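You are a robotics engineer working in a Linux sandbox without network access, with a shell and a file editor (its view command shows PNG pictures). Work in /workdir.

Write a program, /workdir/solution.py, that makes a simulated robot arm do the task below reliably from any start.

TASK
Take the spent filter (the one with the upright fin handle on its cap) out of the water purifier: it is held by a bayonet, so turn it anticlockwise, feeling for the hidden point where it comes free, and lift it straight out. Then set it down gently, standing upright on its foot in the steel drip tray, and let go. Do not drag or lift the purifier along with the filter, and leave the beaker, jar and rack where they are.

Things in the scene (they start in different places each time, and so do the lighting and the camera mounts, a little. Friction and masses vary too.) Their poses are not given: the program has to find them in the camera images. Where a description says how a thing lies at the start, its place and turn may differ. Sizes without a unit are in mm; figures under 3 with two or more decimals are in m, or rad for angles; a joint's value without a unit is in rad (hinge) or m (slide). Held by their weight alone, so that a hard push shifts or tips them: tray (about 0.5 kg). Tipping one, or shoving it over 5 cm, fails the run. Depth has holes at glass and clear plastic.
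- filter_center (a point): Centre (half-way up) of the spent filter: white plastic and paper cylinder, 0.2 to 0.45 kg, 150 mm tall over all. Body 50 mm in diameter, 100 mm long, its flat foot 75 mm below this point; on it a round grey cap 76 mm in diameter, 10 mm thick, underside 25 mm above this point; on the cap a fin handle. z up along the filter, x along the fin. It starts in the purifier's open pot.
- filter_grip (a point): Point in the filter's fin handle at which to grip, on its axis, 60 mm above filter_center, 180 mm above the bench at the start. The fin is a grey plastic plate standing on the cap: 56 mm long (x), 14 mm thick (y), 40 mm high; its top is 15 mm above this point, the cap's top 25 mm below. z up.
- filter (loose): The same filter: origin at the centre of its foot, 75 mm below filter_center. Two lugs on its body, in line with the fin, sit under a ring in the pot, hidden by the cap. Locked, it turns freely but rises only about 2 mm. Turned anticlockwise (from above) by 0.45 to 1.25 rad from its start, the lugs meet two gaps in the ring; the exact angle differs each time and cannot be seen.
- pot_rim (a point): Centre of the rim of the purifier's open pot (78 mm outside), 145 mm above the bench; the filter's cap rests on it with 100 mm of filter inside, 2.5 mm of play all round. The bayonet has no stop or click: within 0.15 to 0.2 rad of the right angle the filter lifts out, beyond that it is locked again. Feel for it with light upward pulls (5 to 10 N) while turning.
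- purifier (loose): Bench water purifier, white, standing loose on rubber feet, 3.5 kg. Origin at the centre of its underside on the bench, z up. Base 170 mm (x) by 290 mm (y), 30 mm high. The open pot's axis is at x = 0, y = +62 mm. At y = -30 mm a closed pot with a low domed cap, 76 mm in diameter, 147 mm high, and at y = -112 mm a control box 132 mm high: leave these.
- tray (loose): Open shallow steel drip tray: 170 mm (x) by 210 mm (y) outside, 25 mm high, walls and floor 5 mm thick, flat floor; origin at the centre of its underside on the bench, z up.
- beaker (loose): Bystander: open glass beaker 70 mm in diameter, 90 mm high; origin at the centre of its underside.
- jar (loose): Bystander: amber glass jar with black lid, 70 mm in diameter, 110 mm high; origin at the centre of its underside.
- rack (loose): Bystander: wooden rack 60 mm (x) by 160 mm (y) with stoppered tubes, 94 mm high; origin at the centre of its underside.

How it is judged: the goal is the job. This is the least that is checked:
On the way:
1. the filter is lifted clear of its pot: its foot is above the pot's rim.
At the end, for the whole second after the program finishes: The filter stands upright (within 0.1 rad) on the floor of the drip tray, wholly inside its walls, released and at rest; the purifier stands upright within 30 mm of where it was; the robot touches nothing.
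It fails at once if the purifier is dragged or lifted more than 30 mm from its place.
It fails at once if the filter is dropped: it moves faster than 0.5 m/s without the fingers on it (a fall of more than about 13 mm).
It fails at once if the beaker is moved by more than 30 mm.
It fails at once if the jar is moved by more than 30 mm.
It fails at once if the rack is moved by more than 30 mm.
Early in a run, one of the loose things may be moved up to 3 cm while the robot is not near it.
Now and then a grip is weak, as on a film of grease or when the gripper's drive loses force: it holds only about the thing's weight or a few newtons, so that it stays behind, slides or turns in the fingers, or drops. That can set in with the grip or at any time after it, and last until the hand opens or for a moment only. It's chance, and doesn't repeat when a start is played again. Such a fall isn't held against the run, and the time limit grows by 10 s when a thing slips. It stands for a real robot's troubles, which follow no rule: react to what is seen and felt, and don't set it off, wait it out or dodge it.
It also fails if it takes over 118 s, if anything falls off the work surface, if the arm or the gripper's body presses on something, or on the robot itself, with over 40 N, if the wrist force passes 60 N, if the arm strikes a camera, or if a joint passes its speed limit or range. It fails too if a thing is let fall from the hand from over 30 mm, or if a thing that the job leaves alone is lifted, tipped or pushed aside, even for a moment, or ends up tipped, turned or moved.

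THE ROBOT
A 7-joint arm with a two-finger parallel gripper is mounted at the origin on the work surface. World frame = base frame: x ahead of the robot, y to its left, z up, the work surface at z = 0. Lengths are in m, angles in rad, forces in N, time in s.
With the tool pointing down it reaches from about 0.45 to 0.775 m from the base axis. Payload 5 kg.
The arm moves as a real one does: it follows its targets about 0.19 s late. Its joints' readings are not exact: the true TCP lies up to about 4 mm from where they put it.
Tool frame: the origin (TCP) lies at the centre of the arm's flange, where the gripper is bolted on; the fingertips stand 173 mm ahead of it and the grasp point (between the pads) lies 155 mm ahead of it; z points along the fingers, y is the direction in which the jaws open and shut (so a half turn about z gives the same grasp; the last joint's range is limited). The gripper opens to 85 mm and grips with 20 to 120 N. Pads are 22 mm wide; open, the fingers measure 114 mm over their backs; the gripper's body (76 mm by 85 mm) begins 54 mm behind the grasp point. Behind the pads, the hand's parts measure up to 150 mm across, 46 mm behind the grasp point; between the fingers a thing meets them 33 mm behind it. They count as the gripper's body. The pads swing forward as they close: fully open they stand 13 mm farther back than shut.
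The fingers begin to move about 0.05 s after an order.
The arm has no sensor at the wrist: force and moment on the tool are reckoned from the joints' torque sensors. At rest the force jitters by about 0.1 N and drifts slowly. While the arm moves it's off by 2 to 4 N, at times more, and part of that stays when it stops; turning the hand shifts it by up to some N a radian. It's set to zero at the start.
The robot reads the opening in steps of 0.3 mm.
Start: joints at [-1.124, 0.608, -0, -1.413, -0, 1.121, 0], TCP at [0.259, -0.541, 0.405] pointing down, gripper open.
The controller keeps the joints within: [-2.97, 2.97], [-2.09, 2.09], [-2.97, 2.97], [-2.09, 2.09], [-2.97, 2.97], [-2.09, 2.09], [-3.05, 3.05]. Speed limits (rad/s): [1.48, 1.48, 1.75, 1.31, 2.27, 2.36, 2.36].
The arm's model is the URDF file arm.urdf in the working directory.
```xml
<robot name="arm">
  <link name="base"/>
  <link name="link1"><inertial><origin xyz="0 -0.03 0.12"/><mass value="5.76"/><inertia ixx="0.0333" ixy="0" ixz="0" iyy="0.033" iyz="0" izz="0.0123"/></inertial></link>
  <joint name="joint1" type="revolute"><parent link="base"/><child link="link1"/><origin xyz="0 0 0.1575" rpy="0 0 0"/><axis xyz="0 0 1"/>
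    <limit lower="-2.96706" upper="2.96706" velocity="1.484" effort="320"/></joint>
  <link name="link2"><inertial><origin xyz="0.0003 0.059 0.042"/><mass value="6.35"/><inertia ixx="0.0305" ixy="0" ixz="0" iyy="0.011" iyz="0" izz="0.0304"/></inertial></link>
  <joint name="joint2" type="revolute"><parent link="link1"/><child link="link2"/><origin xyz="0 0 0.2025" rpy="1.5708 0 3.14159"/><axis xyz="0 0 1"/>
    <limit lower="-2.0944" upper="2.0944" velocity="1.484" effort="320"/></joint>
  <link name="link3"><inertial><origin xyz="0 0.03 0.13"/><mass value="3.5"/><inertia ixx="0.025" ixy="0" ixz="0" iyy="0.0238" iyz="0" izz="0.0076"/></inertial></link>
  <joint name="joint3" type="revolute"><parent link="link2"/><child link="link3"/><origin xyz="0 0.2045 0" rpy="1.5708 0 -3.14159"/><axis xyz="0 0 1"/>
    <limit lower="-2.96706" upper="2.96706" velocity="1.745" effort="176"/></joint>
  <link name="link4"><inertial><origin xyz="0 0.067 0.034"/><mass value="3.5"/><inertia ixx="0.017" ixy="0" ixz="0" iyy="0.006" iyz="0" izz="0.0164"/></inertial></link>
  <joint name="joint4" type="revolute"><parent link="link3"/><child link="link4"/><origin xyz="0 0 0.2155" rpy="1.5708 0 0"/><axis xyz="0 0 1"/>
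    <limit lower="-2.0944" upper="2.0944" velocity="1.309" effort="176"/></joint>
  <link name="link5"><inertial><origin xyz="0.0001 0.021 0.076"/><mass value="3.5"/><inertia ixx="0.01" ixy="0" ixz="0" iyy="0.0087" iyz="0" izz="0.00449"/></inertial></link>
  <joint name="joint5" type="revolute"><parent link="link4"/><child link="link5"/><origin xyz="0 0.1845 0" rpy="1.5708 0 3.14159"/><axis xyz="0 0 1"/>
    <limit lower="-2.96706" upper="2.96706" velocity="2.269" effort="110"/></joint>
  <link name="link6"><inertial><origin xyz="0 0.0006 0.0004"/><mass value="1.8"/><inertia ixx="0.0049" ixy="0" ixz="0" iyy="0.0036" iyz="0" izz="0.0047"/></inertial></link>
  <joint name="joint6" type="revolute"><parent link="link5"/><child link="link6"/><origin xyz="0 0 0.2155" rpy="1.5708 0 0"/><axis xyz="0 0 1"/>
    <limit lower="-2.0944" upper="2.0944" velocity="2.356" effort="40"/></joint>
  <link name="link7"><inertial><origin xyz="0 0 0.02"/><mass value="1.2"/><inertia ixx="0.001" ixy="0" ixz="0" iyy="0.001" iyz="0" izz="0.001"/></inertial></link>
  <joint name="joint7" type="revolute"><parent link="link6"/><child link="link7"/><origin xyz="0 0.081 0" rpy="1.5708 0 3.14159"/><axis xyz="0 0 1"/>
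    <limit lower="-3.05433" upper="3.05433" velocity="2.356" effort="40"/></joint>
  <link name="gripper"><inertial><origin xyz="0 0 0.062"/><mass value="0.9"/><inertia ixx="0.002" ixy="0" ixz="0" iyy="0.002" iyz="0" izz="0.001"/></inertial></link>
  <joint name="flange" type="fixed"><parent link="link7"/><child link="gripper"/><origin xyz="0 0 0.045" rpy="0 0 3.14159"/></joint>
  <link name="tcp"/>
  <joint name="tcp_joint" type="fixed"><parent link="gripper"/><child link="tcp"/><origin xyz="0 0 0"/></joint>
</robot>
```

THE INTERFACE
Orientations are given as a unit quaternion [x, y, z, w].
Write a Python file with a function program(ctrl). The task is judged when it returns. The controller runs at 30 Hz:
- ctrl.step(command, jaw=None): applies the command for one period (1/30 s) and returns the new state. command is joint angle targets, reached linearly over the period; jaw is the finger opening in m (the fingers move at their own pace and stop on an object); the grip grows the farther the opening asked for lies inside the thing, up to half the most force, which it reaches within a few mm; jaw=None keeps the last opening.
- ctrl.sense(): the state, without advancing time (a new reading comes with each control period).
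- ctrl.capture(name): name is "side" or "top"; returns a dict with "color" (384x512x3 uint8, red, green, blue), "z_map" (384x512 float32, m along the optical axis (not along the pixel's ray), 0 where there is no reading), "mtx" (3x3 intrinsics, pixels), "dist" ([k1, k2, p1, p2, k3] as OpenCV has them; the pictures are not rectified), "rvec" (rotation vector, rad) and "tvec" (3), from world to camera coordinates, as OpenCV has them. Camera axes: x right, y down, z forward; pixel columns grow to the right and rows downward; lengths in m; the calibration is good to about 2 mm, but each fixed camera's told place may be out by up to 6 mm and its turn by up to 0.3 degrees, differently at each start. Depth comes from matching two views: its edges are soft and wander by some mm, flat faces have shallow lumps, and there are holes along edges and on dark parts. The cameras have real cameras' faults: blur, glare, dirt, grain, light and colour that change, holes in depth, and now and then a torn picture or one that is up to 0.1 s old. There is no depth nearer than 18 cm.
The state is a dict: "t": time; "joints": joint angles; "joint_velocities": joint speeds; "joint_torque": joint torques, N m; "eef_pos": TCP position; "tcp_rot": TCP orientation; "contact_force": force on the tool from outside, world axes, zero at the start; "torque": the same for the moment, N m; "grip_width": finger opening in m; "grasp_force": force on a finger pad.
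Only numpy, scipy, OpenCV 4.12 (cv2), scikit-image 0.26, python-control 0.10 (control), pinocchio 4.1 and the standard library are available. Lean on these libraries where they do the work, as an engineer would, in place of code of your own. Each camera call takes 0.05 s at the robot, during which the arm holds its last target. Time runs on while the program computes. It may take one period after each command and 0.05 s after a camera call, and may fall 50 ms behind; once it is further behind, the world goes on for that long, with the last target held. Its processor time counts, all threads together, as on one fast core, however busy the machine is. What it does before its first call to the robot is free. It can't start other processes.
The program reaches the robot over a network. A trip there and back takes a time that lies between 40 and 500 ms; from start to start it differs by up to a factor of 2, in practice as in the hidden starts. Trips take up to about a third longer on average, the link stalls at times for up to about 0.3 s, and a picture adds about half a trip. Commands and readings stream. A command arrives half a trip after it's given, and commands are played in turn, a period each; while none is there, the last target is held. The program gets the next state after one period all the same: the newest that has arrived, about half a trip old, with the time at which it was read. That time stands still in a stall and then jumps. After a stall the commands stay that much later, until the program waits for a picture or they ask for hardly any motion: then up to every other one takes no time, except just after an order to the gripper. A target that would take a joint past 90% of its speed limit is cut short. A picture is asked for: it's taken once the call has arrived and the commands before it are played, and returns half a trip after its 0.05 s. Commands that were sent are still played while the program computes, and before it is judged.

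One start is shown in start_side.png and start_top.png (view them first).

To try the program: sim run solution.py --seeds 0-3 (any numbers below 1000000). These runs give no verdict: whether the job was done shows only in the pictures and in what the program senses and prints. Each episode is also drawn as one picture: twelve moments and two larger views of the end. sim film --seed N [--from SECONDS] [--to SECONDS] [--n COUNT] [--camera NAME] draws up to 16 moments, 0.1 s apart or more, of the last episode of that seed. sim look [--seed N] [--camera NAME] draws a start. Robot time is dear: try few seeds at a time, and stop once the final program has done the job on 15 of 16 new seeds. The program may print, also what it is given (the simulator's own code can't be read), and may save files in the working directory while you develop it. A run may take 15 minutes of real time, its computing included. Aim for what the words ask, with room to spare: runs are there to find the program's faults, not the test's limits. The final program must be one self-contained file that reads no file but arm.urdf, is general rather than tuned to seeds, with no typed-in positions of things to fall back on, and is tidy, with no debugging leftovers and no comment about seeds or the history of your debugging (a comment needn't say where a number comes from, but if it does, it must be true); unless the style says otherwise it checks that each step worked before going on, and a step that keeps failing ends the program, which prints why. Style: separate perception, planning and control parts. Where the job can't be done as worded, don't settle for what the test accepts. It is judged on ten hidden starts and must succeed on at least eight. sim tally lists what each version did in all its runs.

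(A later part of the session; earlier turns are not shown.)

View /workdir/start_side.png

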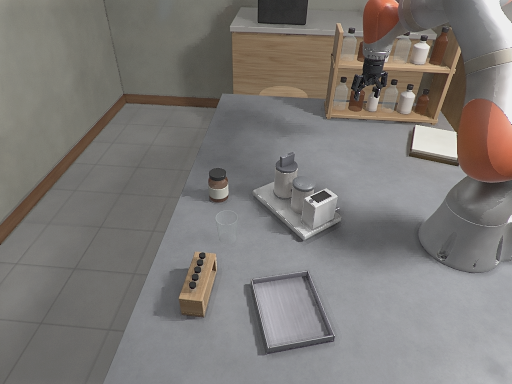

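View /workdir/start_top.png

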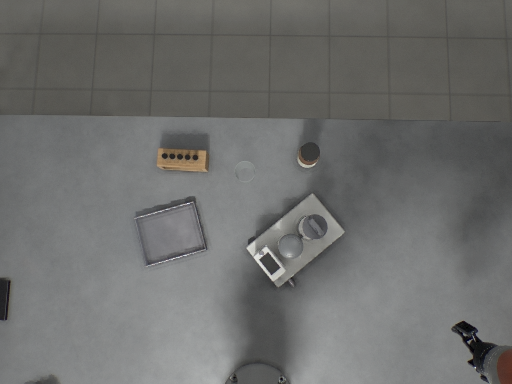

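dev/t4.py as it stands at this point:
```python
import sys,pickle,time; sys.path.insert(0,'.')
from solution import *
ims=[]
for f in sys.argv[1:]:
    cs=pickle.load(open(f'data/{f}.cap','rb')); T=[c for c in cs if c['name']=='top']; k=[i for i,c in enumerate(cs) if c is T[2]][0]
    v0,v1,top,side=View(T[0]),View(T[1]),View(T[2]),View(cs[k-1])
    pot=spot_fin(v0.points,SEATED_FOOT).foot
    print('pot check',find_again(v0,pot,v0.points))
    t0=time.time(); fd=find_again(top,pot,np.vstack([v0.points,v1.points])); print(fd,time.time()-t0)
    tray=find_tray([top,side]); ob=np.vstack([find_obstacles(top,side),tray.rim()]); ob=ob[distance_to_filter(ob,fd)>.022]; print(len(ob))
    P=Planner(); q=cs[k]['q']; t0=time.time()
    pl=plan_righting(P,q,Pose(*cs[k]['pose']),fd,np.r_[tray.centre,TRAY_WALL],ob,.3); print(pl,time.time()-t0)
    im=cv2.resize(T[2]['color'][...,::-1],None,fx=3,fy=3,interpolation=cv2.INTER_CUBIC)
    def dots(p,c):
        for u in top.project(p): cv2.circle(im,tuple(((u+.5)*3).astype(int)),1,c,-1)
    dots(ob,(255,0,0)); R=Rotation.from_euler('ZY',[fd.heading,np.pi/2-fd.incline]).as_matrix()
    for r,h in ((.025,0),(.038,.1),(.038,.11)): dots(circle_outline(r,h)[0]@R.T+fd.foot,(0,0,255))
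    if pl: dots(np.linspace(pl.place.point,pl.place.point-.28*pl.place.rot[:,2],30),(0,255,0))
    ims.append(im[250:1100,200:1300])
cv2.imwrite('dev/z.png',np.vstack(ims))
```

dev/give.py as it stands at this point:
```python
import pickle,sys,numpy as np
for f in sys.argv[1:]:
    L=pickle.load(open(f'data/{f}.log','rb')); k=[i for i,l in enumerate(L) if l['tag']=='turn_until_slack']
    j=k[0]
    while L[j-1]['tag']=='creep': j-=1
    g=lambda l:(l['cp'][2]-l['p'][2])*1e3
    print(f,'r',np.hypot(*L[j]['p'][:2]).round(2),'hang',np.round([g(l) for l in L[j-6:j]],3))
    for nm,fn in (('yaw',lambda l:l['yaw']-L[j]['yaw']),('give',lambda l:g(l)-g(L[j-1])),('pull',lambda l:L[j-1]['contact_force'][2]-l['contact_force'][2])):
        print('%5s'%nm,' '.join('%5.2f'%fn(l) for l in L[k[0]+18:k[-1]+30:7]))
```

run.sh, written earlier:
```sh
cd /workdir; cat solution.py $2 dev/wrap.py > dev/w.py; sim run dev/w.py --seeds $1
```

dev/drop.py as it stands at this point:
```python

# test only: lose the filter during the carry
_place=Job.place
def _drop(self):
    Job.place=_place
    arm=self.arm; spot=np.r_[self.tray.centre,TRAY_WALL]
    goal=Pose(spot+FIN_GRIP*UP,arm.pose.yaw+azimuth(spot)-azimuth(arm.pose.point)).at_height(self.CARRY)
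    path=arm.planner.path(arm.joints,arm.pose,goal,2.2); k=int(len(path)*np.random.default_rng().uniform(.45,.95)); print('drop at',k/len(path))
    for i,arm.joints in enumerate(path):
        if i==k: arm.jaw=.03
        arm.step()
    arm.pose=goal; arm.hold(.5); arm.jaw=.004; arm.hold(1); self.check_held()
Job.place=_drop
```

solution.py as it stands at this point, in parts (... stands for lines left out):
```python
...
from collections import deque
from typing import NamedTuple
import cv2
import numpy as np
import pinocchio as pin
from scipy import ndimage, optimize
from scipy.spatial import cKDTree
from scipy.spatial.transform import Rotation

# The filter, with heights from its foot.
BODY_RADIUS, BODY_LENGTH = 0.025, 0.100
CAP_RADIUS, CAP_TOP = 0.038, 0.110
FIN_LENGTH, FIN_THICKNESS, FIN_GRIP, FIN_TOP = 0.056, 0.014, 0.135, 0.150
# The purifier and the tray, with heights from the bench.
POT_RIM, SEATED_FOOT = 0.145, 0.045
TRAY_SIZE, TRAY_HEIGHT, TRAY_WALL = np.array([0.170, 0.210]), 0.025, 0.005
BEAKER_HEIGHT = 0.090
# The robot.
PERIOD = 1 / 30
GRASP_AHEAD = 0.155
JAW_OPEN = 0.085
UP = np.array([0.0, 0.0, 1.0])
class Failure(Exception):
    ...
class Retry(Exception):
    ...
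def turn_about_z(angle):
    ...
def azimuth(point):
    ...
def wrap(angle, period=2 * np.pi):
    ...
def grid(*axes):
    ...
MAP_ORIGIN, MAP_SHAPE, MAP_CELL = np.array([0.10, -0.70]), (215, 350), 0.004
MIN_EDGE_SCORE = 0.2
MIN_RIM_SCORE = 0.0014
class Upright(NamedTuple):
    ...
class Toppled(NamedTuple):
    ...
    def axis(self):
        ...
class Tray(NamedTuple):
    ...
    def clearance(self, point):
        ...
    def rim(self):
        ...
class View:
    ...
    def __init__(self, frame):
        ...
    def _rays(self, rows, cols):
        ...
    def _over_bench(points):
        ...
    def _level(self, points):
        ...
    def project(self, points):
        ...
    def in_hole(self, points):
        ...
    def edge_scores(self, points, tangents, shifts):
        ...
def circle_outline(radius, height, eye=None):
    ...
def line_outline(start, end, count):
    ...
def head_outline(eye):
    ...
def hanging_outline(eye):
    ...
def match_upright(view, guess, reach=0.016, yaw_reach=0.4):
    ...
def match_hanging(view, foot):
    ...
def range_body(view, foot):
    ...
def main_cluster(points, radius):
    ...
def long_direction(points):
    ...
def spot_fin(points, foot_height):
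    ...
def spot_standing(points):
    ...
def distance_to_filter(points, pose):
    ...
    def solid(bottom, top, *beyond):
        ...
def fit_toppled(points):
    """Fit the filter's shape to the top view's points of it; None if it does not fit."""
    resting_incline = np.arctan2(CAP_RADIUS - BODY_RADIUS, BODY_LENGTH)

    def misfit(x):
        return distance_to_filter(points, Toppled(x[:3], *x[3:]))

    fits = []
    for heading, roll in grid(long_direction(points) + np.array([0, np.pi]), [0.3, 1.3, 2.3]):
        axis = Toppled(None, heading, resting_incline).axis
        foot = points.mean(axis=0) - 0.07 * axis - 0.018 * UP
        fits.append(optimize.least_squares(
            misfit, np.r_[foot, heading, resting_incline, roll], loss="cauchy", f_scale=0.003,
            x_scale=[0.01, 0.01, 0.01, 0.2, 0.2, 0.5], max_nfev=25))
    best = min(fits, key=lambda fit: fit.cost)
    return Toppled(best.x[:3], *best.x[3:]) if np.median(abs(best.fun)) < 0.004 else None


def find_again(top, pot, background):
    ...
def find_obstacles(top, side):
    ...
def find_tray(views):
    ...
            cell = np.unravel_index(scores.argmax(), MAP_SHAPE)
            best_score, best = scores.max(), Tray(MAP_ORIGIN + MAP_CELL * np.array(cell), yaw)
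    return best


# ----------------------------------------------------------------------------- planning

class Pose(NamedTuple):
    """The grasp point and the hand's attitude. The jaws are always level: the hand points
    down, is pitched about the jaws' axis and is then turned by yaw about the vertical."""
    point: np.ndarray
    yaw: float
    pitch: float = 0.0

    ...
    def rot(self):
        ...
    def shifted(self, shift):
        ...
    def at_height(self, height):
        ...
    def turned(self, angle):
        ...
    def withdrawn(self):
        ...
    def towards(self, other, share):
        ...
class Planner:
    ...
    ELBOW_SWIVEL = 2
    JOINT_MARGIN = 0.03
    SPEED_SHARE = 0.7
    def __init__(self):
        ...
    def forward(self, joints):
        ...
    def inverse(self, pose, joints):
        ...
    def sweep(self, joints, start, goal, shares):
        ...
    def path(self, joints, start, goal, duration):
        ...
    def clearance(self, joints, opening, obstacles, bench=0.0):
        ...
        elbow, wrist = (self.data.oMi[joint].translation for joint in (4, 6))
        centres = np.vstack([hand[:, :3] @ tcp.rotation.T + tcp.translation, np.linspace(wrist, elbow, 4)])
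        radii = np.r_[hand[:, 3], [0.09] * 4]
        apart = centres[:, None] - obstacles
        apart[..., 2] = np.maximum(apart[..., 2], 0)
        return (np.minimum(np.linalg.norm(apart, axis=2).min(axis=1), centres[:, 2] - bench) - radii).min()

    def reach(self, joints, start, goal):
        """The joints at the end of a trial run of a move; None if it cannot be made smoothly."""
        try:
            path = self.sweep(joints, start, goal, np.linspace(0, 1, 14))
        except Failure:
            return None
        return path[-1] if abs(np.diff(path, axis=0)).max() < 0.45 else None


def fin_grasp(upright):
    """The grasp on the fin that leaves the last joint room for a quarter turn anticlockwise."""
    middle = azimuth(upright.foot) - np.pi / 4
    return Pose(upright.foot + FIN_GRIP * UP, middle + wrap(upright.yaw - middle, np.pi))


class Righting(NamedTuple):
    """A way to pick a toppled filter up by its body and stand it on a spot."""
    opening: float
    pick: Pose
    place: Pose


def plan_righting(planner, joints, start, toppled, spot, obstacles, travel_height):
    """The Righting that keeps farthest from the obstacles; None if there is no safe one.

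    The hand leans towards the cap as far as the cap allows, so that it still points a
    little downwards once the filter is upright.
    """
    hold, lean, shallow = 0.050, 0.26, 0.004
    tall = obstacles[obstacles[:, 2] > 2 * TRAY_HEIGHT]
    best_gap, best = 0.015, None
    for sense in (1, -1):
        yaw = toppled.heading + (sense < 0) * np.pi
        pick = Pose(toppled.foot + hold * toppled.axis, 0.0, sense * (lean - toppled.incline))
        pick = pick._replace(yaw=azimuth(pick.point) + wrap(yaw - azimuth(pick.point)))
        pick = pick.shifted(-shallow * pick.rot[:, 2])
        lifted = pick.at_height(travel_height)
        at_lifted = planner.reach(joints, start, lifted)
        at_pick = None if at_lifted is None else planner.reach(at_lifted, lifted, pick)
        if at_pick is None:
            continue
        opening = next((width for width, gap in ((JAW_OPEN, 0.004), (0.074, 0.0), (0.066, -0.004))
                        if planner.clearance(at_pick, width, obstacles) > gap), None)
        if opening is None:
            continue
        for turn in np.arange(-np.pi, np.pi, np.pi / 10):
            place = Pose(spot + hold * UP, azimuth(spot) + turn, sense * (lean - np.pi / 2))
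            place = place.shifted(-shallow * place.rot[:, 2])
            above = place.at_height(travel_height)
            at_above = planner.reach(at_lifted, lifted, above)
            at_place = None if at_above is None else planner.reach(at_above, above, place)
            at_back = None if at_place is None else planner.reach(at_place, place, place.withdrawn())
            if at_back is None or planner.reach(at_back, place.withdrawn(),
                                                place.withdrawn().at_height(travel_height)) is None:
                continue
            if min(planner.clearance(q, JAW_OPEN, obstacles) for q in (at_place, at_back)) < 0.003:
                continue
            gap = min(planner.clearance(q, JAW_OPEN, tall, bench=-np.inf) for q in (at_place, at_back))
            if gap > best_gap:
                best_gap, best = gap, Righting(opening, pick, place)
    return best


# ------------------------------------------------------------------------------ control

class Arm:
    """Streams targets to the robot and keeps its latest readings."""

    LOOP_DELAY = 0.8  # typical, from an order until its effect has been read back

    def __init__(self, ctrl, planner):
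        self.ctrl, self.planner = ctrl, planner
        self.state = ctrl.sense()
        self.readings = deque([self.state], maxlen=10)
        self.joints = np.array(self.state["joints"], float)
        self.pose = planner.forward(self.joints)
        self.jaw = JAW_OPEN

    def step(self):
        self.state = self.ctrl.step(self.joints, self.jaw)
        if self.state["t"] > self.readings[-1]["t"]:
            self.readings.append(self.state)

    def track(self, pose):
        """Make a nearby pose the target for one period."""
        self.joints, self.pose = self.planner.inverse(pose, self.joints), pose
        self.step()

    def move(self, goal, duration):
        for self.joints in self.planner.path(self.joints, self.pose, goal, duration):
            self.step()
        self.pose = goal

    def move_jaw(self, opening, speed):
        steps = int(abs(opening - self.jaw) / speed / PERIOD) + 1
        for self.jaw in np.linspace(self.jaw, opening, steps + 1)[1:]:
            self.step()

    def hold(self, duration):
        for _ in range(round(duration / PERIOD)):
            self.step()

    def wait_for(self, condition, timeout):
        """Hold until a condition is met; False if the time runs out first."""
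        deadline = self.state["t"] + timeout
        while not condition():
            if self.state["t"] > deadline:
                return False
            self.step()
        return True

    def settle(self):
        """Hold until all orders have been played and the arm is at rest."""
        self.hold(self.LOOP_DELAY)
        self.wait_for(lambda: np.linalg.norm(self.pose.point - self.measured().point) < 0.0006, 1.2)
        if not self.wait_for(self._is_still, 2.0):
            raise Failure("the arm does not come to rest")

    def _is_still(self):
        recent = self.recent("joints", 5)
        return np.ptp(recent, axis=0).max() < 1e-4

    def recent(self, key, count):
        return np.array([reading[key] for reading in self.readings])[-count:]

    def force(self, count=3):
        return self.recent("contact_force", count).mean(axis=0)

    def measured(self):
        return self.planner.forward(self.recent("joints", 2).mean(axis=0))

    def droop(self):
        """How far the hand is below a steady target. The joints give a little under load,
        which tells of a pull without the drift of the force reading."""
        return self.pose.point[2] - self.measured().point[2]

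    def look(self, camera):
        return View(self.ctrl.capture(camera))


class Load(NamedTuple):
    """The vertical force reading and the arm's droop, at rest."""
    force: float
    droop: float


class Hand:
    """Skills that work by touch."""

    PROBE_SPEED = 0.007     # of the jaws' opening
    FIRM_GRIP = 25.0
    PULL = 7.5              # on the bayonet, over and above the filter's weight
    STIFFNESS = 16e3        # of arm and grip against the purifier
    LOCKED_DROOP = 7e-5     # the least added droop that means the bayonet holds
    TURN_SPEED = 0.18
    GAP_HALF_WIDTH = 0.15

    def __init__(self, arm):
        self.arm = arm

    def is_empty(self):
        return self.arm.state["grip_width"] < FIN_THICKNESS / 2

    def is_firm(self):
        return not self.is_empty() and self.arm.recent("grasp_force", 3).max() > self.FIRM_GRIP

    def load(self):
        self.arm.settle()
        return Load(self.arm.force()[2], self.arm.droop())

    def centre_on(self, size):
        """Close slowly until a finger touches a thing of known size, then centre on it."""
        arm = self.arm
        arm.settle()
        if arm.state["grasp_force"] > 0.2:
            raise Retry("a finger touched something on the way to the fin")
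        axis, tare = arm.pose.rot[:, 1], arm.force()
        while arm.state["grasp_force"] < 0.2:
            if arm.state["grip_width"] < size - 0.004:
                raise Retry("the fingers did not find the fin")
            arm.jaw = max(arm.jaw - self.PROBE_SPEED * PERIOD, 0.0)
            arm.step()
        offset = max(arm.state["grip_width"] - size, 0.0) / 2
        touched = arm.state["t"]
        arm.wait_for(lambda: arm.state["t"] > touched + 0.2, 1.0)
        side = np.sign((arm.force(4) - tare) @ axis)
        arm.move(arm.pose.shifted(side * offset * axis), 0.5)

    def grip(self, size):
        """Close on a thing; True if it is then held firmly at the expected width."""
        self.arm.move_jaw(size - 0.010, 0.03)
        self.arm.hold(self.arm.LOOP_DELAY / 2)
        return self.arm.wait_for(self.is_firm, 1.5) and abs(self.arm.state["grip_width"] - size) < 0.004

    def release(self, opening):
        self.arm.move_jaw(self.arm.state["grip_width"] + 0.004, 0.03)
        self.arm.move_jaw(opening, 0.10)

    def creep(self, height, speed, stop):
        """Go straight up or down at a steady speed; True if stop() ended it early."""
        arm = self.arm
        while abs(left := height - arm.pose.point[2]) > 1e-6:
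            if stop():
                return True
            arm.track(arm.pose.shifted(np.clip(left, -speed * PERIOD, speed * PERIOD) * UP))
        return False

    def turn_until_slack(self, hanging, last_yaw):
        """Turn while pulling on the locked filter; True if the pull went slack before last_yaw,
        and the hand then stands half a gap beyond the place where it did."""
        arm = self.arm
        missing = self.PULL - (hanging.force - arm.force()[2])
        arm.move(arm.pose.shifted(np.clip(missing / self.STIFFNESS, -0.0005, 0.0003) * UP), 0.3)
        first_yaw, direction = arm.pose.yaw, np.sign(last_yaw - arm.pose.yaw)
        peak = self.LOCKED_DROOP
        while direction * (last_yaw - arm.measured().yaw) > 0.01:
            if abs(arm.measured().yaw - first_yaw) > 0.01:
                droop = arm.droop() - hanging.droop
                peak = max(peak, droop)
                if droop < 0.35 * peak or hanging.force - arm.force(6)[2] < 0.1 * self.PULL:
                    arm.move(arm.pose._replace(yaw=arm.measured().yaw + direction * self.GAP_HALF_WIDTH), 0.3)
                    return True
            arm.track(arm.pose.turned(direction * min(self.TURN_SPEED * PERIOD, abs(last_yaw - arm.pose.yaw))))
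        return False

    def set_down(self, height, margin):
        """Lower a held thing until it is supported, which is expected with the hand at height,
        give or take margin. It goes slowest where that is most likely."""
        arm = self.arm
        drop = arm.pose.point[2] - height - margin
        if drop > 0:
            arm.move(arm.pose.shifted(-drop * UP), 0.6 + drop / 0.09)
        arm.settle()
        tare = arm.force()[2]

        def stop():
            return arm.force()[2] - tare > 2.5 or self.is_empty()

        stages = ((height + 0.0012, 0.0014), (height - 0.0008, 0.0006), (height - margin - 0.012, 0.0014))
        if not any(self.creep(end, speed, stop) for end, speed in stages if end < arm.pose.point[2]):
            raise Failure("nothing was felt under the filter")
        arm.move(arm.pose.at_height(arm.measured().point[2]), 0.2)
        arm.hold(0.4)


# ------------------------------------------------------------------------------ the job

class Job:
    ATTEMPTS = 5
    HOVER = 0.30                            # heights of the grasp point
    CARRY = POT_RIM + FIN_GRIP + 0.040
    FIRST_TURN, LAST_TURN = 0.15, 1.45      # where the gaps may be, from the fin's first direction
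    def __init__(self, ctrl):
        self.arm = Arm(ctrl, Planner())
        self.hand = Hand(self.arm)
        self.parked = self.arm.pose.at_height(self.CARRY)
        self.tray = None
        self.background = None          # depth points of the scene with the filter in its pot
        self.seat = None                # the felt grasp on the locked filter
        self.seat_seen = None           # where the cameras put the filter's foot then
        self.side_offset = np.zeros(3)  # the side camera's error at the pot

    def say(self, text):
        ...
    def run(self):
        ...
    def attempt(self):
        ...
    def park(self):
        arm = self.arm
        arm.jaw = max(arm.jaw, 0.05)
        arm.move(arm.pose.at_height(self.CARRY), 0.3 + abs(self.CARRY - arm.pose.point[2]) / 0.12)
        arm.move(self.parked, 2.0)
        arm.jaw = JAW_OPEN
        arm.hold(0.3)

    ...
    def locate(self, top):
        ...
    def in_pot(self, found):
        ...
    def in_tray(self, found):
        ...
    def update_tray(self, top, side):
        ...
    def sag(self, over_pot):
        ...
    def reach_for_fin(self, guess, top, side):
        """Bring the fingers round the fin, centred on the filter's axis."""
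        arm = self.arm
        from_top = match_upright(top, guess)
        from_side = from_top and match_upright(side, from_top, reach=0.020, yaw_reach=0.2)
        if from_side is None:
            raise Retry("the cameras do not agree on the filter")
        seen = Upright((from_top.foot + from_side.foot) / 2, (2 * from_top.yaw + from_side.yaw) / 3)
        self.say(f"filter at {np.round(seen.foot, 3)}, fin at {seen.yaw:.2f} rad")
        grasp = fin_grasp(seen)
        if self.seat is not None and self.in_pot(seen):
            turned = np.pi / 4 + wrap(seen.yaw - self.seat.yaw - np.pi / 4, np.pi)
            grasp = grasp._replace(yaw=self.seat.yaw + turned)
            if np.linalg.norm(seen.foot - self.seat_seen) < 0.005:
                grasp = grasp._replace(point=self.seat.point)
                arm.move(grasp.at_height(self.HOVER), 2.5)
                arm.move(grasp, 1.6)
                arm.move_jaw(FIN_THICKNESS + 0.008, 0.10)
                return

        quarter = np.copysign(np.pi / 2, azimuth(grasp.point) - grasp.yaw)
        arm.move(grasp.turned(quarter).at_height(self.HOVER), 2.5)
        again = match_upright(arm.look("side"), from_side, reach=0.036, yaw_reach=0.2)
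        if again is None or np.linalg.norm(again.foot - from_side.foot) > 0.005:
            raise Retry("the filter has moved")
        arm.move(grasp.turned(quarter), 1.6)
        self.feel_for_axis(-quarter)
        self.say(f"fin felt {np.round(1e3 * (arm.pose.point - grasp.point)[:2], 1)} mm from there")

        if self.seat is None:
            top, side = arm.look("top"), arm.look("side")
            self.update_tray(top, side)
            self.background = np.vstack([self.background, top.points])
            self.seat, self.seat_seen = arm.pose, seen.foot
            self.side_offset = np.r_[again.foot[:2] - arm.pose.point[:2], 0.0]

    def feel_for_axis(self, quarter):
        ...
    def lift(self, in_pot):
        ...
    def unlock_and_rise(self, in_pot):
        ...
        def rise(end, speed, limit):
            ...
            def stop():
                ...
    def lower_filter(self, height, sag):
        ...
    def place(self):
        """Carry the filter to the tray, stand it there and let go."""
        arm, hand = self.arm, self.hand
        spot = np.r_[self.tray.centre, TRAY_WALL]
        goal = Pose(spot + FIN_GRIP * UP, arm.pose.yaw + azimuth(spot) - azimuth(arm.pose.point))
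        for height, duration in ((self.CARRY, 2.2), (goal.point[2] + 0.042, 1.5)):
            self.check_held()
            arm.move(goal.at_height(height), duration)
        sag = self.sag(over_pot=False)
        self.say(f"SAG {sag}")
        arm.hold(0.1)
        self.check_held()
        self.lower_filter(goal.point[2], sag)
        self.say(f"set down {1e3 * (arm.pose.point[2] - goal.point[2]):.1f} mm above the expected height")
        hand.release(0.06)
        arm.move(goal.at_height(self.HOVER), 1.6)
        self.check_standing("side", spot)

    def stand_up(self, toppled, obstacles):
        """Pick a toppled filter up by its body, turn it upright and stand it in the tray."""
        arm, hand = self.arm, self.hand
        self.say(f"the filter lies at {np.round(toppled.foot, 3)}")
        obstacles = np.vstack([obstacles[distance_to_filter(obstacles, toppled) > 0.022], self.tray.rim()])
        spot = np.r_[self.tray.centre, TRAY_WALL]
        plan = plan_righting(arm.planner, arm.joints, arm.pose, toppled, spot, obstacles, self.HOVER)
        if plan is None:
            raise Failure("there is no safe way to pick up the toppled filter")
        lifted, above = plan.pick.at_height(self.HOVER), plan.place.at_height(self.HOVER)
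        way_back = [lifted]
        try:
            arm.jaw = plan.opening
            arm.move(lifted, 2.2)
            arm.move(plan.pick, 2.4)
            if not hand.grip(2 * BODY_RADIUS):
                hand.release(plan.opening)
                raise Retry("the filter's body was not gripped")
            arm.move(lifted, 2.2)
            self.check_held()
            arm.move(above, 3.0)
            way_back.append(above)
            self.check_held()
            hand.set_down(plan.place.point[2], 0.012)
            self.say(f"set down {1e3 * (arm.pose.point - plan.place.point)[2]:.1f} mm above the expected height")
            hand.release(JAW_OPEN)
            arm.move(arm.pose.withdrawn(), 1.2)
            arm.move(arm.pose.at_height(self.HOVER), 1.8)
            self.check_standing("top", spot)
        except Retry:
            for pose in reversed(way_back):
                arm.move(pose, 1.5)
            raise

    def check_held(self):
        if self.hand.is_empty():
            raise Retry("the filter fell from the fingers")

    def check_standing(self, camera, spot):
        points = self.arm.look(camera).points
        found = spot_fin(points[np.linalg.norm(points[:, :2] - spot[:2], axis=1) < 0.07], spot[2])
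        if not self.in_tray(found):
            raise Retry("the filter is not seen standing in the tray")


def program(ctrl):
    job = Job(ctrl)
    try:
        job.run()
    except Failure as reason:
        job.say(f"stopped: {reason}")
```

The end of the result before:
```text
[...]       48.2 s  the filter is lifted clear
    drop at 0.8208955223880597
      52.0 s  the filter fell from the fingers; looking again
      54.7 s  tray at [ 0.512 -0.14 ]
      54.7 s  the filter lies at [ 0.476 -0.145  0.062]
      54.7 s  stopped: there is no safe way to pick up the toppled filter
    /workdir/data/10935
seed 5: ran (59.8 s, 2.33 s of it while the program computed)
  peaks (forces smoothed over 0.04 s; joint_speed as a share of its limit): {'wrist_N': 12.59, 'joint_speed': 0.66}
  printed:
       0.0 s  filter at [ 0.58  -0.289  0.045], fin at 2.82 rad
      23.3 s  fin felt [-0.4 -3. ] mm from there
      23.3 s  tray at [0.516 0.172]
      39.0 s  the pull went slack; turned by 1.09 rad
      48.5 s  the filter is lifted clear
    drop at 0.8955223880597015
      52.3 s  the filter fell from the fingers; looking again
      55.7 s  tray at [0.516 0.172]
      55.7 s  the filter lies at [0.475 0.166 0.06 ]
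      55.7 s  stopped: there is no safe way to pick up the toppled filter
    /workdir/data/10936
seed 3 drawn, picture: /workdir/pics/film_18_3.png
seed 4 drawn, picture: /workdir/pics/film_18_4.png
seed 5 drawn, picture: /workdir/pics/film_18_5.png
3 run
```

```bash
cd /workdir; python dev/t4.py 10935 10936;  python dev/give.py 10933 10935 10936
```

View /workdir/dev/z.png

View /workdir/pics/film_18_5.png

```text
pot check Upright(foot=array([0.58353566, 0.37968813, 0.045     ]), yaw=np.float64(-2.809684274906478))
Toppled(foot=array([ 0.47620189, -0.14474037,  0.06212734]), heading=np.float64(2.821068161809445), incline=np.float64(-0.21747040380545216), roll=np.float64(1.5900752541091239)) 0.5980103015899658
2715
None 0.010767459869384766
pot check Upright(foot=array([ 0.57575967, -0.28930037,  0.045     ]), yaw=np.float64(2.9339437623932434))
Toppled(foot=array([0.47506334, 0.16608941, 0.05988773]), heading=np.float64(2.6965726622445483), incline=np.float64(-0.22397363027719236), roll=np.float64(1.6009298969220846)) 0.32059240341186523
2950
None 0.011414051055908203
10933 r 0.52 hang [0.26  0.246 0.235 0.226 0.22  0.219]
  yaw  0.01  0.04  0.09  0.12  0.17  0.21  0.25  0.29  0.33  0.38  0.42  0.46  0.50  0.55  0.59  0.63  0.67  0.72  0.76  0.79
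 give  0.04  0.04  0.05  0.05  0.04  0.04  0.04  0.05  0.05  0.05  0.04  0.04  0.02  0.02 -0.00 -0.02 -0.07 -0.12 -0.03  0.07
 pull -2.79 -3.69 -4.59 -2.85 -2.04 -2.82 -3.83 -3.22 -2.96 -3.36 -2.36 -2.64 -3.50 -3.98 -4.91 -6.91 -7.22 -7.51 -7.32 -6.99
10935 r 0.69 hang [0.438 0.435 0.424 0.417 0.415 0.42 ]
  yaw  0.00  0.00  0.06  0.08  0.12  0.16  0.20  0.24  0.28  0.31  0.36  0.40  0.45  0.50  0.54  0.58  0.62  0.66  0.70  0.75  0.79  0.83  0.86  0.91  0.95
 give  0.02  0.01  0.02  0.02  0.02  0.02  0.02  0.02  0.01  0.02  0.02  0.02  0.02  0.02  0.01  0.01 -0.00 -0.02 -0.03 -0.06 -0.14 -0.25 -0.21 -0.11  0.00
 pull -0.32 -0.73 -2.12 -2.32 -2.93 -2.12 -3.05 -2.49 -1.77 -2.72 -2.51 -2.15 -2.24 -2.82 -3.03 -1.82 -1.76 -1.83 -2.18 -4.19 -6.57 -8.41 -6.82 -8.17 -7.83
10936 r 0.65 hang [0.428 0.418 0.414 0.398 0.394 0.4  ]
  yaw  0.00  0.02  0.06  0.09  0.13  0.18  0.21  0.26  0.30  0.34  0.39  0.43  0.47  0.49  0.56  0.60  0.64  0.67  0.73  0.75  0.79  0.84  0.88  0.91  0.95  0.97  1.04  1.08
 give  0.01  0.03  0.03  0.03  0.03  0.03  0.03  0.03  0.03  0.04  0.03  0.03  0.03  0.04  0.04  0.03  0.03  0.02  0.02  0.00 -0.00 -0.02 -0.06 -0.11 -0.22 -0.28 -0.19 -0.09
 pull -0.39 -0.43 -2.14 -2.97 -4.04 -2.29 -2.19 -2.86 -2.74 -1.73 -2.95 -2.54 -2.42 -2.28 -2.07 -2.19 -1.54 -1.85 -3.01 -2.65 -3.37 -4.34 -3.80 -4.90 -7.55 -8.78 -9.52 -9.74
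```

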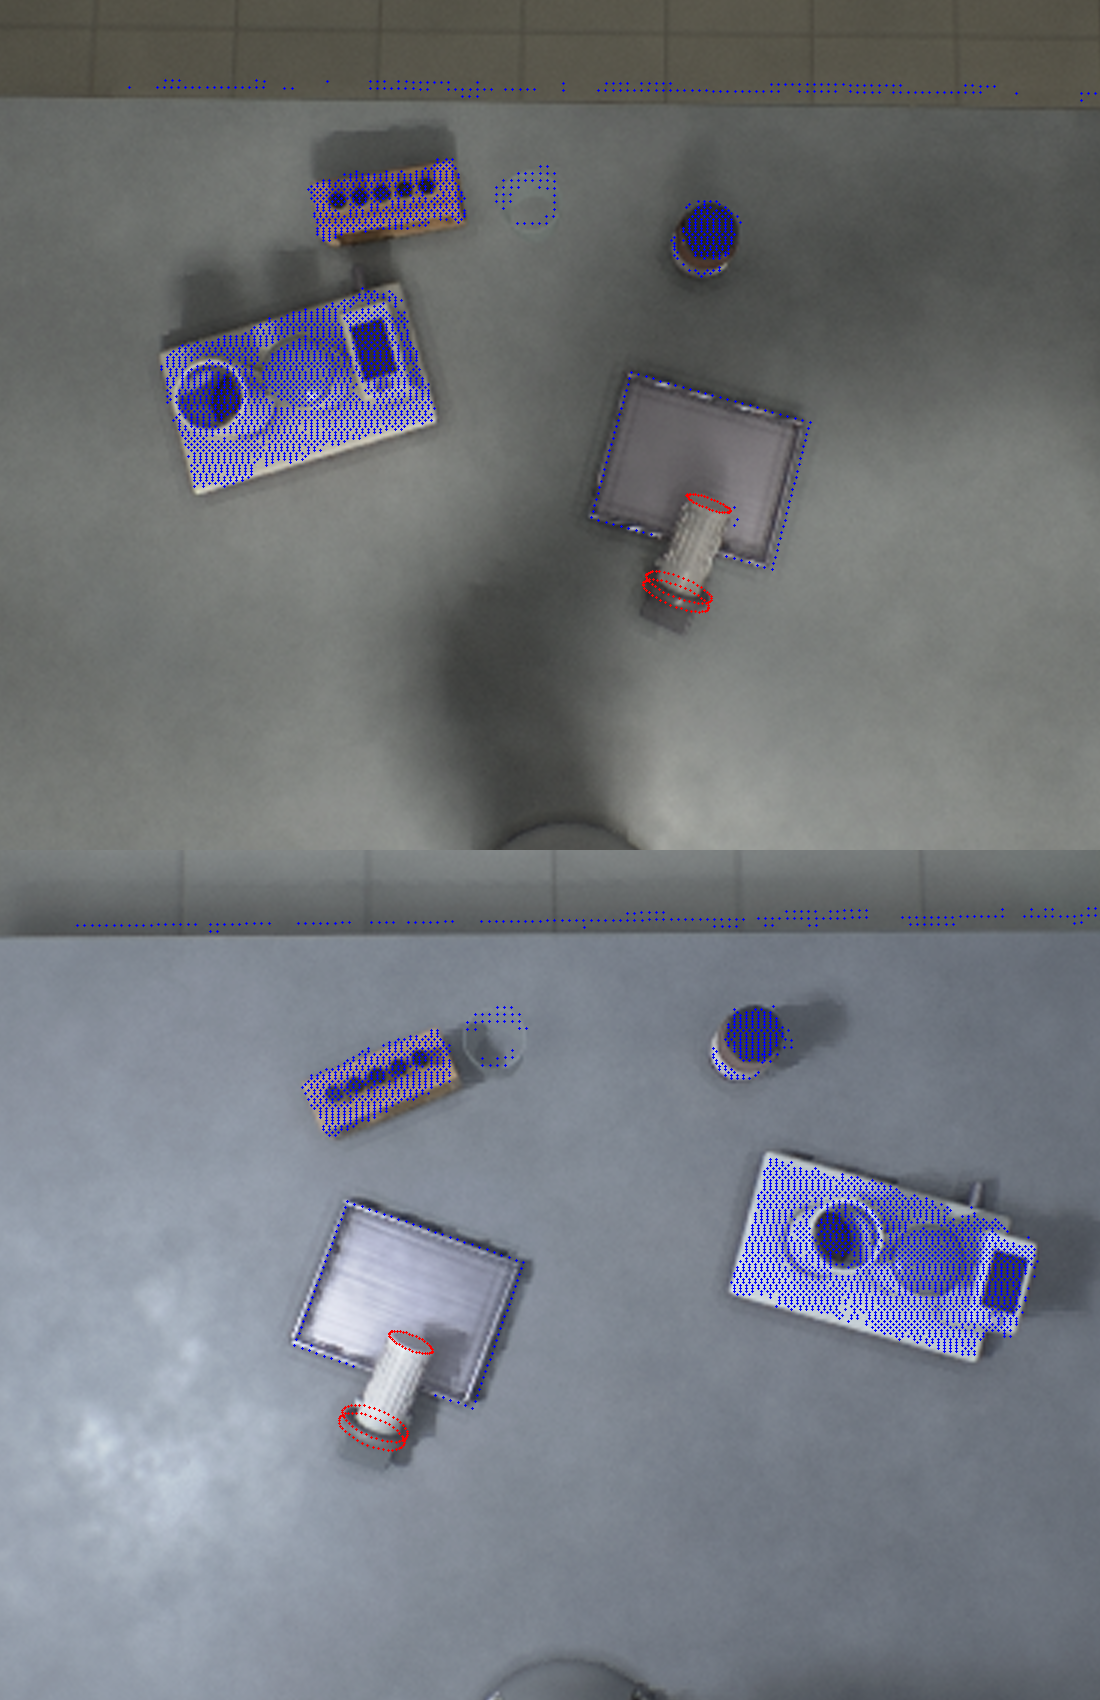

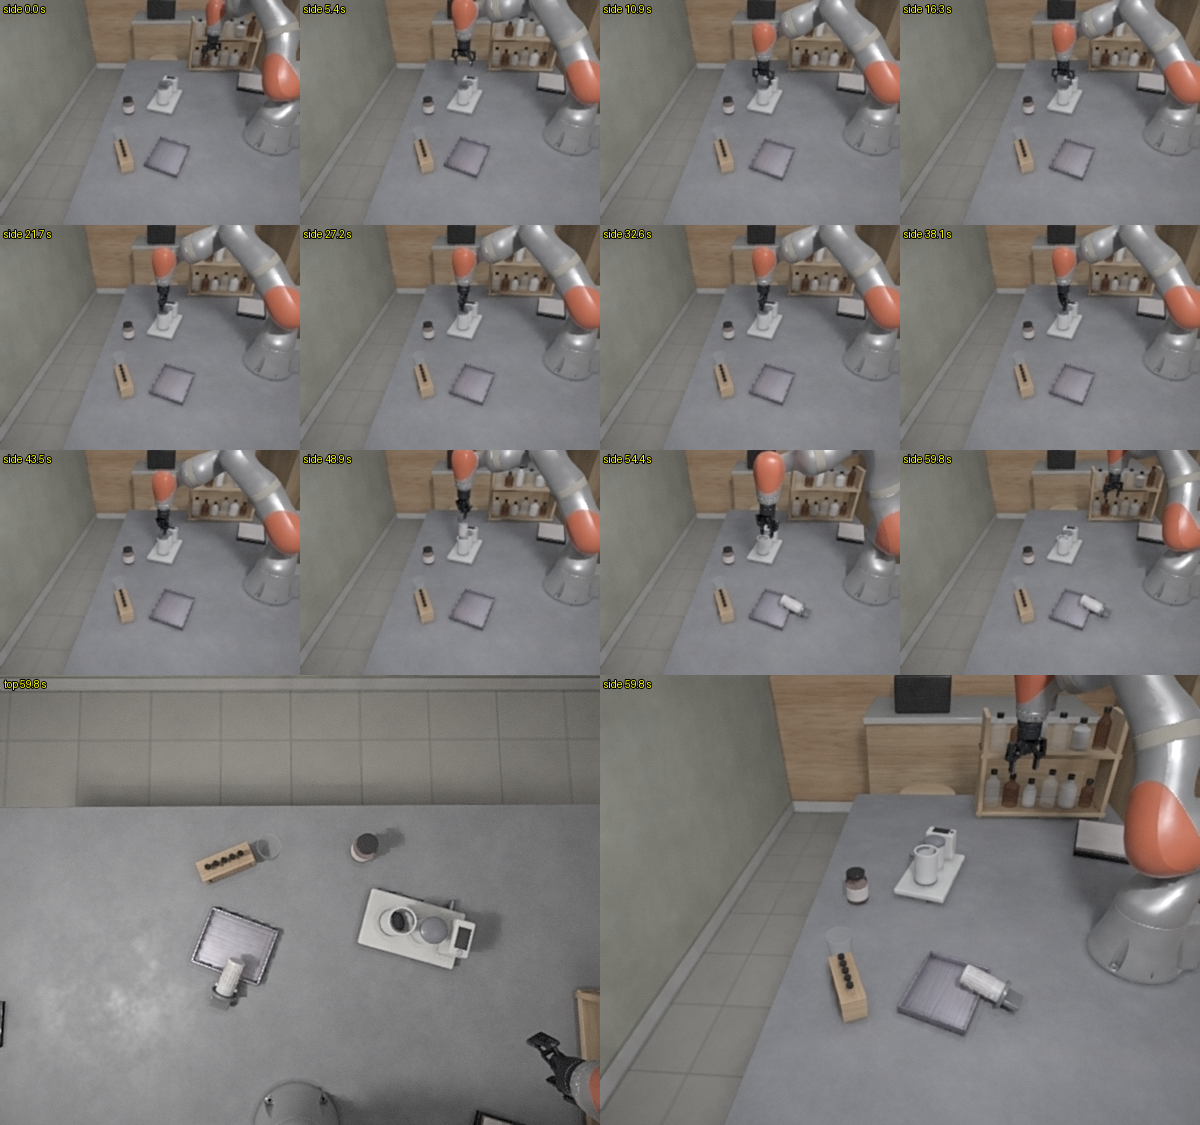

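```bash
cd /workdir; cat dev/edlib.py - > dev/edit4.py <<'E'
rep('''# The purifier and''','''RESTING_INCLINE = np.arctan2(CAP_RADIUS - BODY_RADIUS, BODY_LENGTH)  # lying on foot and cap
# The purifier and''')
rep('''    resting_incline = np.arctan2(CAP_RADIUS - BODY_RADIUS, BODY_LENGTH)

''','')
s=s.replace('resting_incline','RESTING_INCLINE')
rep('''if it does not fit."""
    def misfit''','''if it does not fit."""

    def misfit''')
between('    def reach(self','def fin_grasp','''    def rehearse(self, joints, *poses):
        """The joints at each pose of a route; None if it cannot be followed smoothly."""
        stops = [joints]
        for start, goal in zip(poses, poses[1:]):
            try:
                path = self.sweep(stops[-1], start, goal, np.linspace(0, 1, 14))
            except Failure:
                return None
            if abs(np.diff(path, axis=0)).max() > 0.45:
                return None
            stops.append(path[-1])
        return stops


''')
between('class Righting','# ------------------------------------------------------------------------------ control','''def body_grasp(pose, sense, lean):
    """The grasp across the middle of the filter's body. The hand leans from square on towards
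    the cap; sense (1 or -1) chooses between the two grasps half a turn apart."""
    point = pose.foot + BODY_LENGTH / 2 * pose.axis
    yaw = azimuth(point) + wrap(pose.heading + (sense < 0) * np.pi - azimuth(point))
    grasp = Pose(point, yaw, sense * (lean - pose.incline))
    return grasp.shifted(-0.004 * grasp.rot[:, 2])


class Transfer(NamedTuple):
    """A way to move a toppled filter into the tray, holding it by its body."""
    opening: float
    pick: Pose
    place: Pose
    upright: bool


def plan_transfer(planner, joints, start, toppled, tray, obstacles):
    """Stand the filter in the tray if the arm can, or else lay it there for a better grip.

    To stand it up, the hand leans as far as the cap allows, so that it still points a little
    downwards at the end. Returns None if there is no safe way.
    """
    spot = np.r_[tray.centre, TRAY_WALL]
    standing = [Toppled(spot, heading, np.pi / 2) for heading in np.arange(0, 2 * np.pi, np.pi / 10)]
    lying = [Toppled(spot + turn_about_z(heading) @ [-FIN_TOP / 2, 0, BODY_RADIUS], heading, RESTING_INCLINE)
             for heading in (tray.yaw - np.pi / 2, tray.yaw + np.pi / 2)]
    for targets, lean in ((standing, 0.26), (lying, 0.1), (lying, -0.2), (lying, -0.45)):
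        options = [option for sense in (1, -1) for option in list_transfers(
            planner, joints, start, body_grasp(toppled, sense, lean),
            [body_grasp(target, sense, lean) for target in targets], obstacles)]
        if options:
            return Transfer(*max(options, key=lambda option: option[0])[1:], upright=targets is standing)
    return None


def list_transfers(planner, joints, start, pick, places, obstacles):
    """Yield (gap to the tall obstacles, opening, pick, place) for each place that can be served."""
    lifted = pick.at_height(HOVER)
    to_pick = planner.rehearse(joints, start, lifted, pick)
    if to_pick is None:
        return
    opening = next((width for width, gap in ((JAW_OPEN, 0.004), (0.074, 0.0), (0.066, -0.004))
                    if planner.clearance(to_pick[-1], width, obstacles) > gap), None)
    if opening is None:
        return
    tall = obstacles[obstacles[:, 2] > 2 * TRAY_HEIGHT]
    for place in places:
        back = place.withdrawn()
        route = planner.rehearse(to_pick[1], lifted, place.at_height(HOVER), place, back, back.at_height(HOVER))
        if route and min(planner.clearance(q, JAW_OPEN, obstacles) for q in route[2:4]) > 0.003:
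            gap = min(planner.clearance(q, JAW_OPEN, tall, bench=-np.inf) for q in route[2:4])
            if gap > 0.015:
                yield gap, opening, pick, place


''')
rep('''    HOVER = 0.30                            # heights of the grasp point
    CARRY = POT_RIM + FIN_GRIP + 0.040
''','')
s=s.replace('self.HOVER','HOVER').replace('self.CARRY','CARRY')
rep('''class Pose(NamedTuple):''','''# Heights of the grasp point: clear of everything, and with the hanging filter clear of the purifier.
HOVER = 0.30
CARRY = POT_RIM + FIN_GRIP + 0.040


class Pose(NamedTuple):''')
between('    def stand_up','    def check_held','''    def stand_up(self, toppled, obstacles):
        """Pick a toppled filter up by its body, turn it upright and stand it in the tray."""
        arm, hand = self.arm, self.hand
        self.say(f"the filter lies at {np.round(toppled.foot, 3)}")
        obstacles = np.vstack([obstacles[distance_to_filter(obstacles, toppled) > 0.022], self.tray.rim()])
        plan = plan_transfer(arm.planner, arm.joints, arm.pose, toppled, self.tray, obstacles)
        if plan is None:
            raise Failure("there is no safe way to pick up the toppled filter")
        lifted, above = plan.pick.at_height(HOVER), plan.place.at_height(HOVER)
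        way_back = [lifted]
        try:
            arm.jaw = plan.opening
            arm.move(lifted, 2.2)
            arm.move(plan.pick, 2.2)
            if not hand.grip(2 * BODY_RADIUS):
                hand.release(plan.opening)
                raise Retry("the filter's body was not gripped")
            arm.move(lifted, 2.0)
            self.check_held()
            arm.move(above, 2.5)
            self.check_held()
            way_back = [above, lifted] if plan.upright else [above]
            hand.set_down(plan.place.point[2], 0.010)
            self.say(f"set down {1e3 * (arm.pose.point - plan.place.point)[2]:.1f} mm above the expected height")
            hand.release(JAW_OPEN)
            arm.move(arm.pose.withdrawn(), 1.0)
            if not plan.upright:
                raise Retry("the filter is laid in the tray for a better grip")
            arm.move(arm.pose.at_height(HOVER), 1.6)
            self.check_standing("top")
        except Retry:
            for pose in way_back:
                arm.move(pose, 1.4)
            raise

''')
between('    def check_standing','def program','''    def check_standing(self, camera):
        points = self.arm.look(camera).points
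        near = np.linalg.norm(points[:, :2] - self.tray.centre, axis=1) < 0.07
        if not self.in_tray(spot_fin(points[near], TRAY_WALL)):
            raise Retry("the filter is not seen standing in the tray")


''')
rep('self.check_standing("side", spot)','self.check_standing("side")')
open('solution.py','w').write(s)
E
python dev/edit4.py; sed -i 's/plan_righting(P,q,Pose(\*cs\[k\]\[.pose.\]),fd,.*ob,.3)/plan_transfer(P,q,Pose(*cs[k]["pose"]),fd,tray,ob)/' dev/t4.py; python dev/t4.py 10935 10936 8751 8750 | grep -v pot; sed -i 's/uniform(.45,.95)/uniform(.5,.85)/' dev/drop.py; sh dev/run.sh 4-6 dev/drop.py
```

```text
Toppled(foot=array([ 0.47620189, -0.14474037,  0.06212734]), heading=np.float64(2.821068161809445), incline=np.float64(-0.21747040380545216), roll=np.float64(1.5900752541091239)) 0.3444492816925049
2715
Transfer(opening=0.085, pick=Pose(point=array([ 0.42979976, -0.12933618,  0.05533872]), yaw=np.float64(-0.32052449178034786), pitch=np.float64(-0.017470403805452145)), place=Pose(point=array([ 0.50508678, -0.1658005 ,  0.04023087]), yaw=np.float64(-1.8325957145940455), pitch=np.float64(0.329275004048143)), upright=False) 0.06531238555908203
Toppled(foot=array([0.47506334, 0.16608941, 0.05988773]), heading=np.float64(2.6965726622445483), incline=np.float64(-0.22397363027719236), roll=np.float64(1.6009298969220846)) 0.3050057888031006
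2950
Transfer(opening=0.085, pick=Pose(point=array([0.43097393, 0.18711688, 0.05278129]), yaw=np.float64(-0.44501999134524334), pitch=np.float64(-0.023973630277192348)), place=Pose(point=array([0.50686442, 0.1469002 , 0.04023087]), yaw=np.float64(-1.9198621771937618), pitch=np.float64(0.329275004048143)), upright=False) 0.11426115036010742
Toppled(foot=array([ 0.62259703, -0.07978441,  0.02172054]), heading=np.float64(1.2421049536329591), incline=np.float64(0.2850460642028488), roll=np.float64(1.2926832528397907)) 0.34389710426330566
2832
Transfer(opening=0.085, pick=Pose(point=array([ 0.63805365, -0.0344655 ,  0.03977937]), yaw=np.float64(-1.899487699956834), pitch=np.float64(0.025046064202848772)), place=Pose(point=array([0.64280548, 0.12032363, 0.05602832]), yaw=np.float64(-1.8849555921538759), pitch=1.3107963267948965), upright=True) 0.2517876625061035
Toppled(foot=array([ 0.50642399, -0.12492529,  0.02313502]), heading=np.float64(4.026032981995116), incline=np.float64(0.2615017061549807), roll=np.float64(2.9647242325805006)) 0.2860095500946045
2728
Transfer(opening=0.085, pick=Pose(point=array([ 0.47581891, -0.16228372,  0.04006159]), yaw=np.float64(0.884440328405323), pitch=np.float64(0.0015017061549806865)), place=Pose(point=array([ 0.50572788, -0.1511273 ,  0.05602832]), yaw=np.float64(-2.199114857512855), pitch=1.3107963267948965), upright=True) 0.2554962635040283
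seed 4: stopped at 49.34 s: the program stopped with an error, or used up its computing time (49.34 s, 2.03 s of it while the program computed)
  peaks (forces smoothed over 0.04 s; joint_speed as a share of its limit): {'wrist_N': 9.17, 'joint_speed': 0.66}
  printed:
    Traceback (most recent call last):
      File "/workdir/dev/w.py", line 1047, in program
        try: job.run()
             ~~~~~~~^^
      File "/workdir/dev/w.py", line 755, in run
        self.attempt()
        ~~~~~~~~~~~~^^
      File "/workdir/dev/w.py", line 780, in attempt
        self.place()
        ~~~~~~~~~~^^
      File "/workdir/dev/w.py", line 1027, in _drop
        goal=Pose(spot+FIN_GRIP*UP,arm.pose.yaw+azimuth(spot)-azimuth(arm.pose.point)).at_height(self.CARRY)
                                                                                                 ^^^^^^^^^^
    AttributeError: 'Job' object has no attribute 'CARRY'
       0.0 s  filter at [0.583 0.377 0.045], fin at -2.86 rad
      24.9 s  fin felt [-0.6  0.2] mm from there
      24.9 s  tray at [ 0.516 -0.136]
      39.6 s  the pull went slack; turned by 0.96 rad
      49.0 s  the filter is lifted clear
    /workdir/data/13744
seed 5: stopped at 48.49 s: the program stopped with an error, or used up its computing time (48.49 s, 1.4 s of it while the program computed)
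  peaks (forces smoothed over 0.04 s; joint_speed as a share of its limit): {'wrist_N': 10.97, 'joint_speed': 0.66}
  printed:
    Traceback (most recent call last):
      File "/workdir/dev/w.py", line 1047, in program
        try: job.run()
             ~~~~~~~^^
      File "/workdir/dev/w.py", line 755, in run
        self.attempt()
        ~~~~~~~~~~~~^^
      File "/workdir/dev/w.py", line 780, in attempt
        self.place()
        ~~~~~~~~~~^^
      File "/workdir/dev/w.py", line 1027, in _drop
        goal=Pose(spot+FIN_GRIP*UP,arm.pose.yaw+azimuth(spot)-azimuth(arm.pose.point)).at_height(self.CARRY)
                                                                                                 ^^^^^^^^^^
    AttributeError: 'Job' object has no attribute 'CARRY'
       0.0 s  filter at [ 0.581 -0.289  0.045], fin at 2.82 rad
      23.0 s  fin felt [-1.2 -2.7] mm from there
      23.0 s  tray at [0.516 0.176]
      38.7 s  the pull went slack; turned by 1.09 rad
      48.1 s  the filter is lifted clear
    /workdir/data/13743
seed 6: stopped at 48.28 s: the program stopped with an error, or used up its computing time (48.28 s, 1.47 s of it while the program computed)
  peaks (forces smoothed over 0.04 s; joint_speed as a share of its limit): {'wrist_N': 12.82, 'joint_speed': 0.66}
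  printed:
    Traceback (most recent call last):
      File "/workdir/dev/w.py", line 1047, in program
        try: job.run()
             ~~~~~~~^^
      File "/workdir/dev/w.py", line 755, in run
        self.attempt()
        ~~~~~~~~~~~~^^
      File "/workdir/dev/w.py", line 780, in attempt
        self.place()
        ~~~~~~~~~~^^
      File "/workdir/dev/w.py", line 1027, in _drop
        goal=Pose(spot+FIN_GRIP*UP,arm.pose.yaw+azimuth(spot)-azimuth(arm.pose.point)).at_height(self.CARRY)
                                                                                                 ^^^^^^^^^^
    AttributeError: 'Job' object has no attribute 'CARRY'
       0.0 s  filter at [0.451 0.145 0.045], fin at 2.17 rad
      22.5 s  fin felt [ 2.4 -5. ] mm from there
      22.5 s  tray at [ 0.592 -0.204]
      38.5 s  the pull went slack; turned by 1.19 rad
      47.9 s  the filter is lifted clear
    /workdir/data/13745
seed 4 drawn, picture: /workdir/pics/film_21_4.png
seed 5 drawn, picture: /workdir/pics/film_21_5.png
seed 6 drawn, picture: /workdir/pics/film_21_6.png
3 run
```

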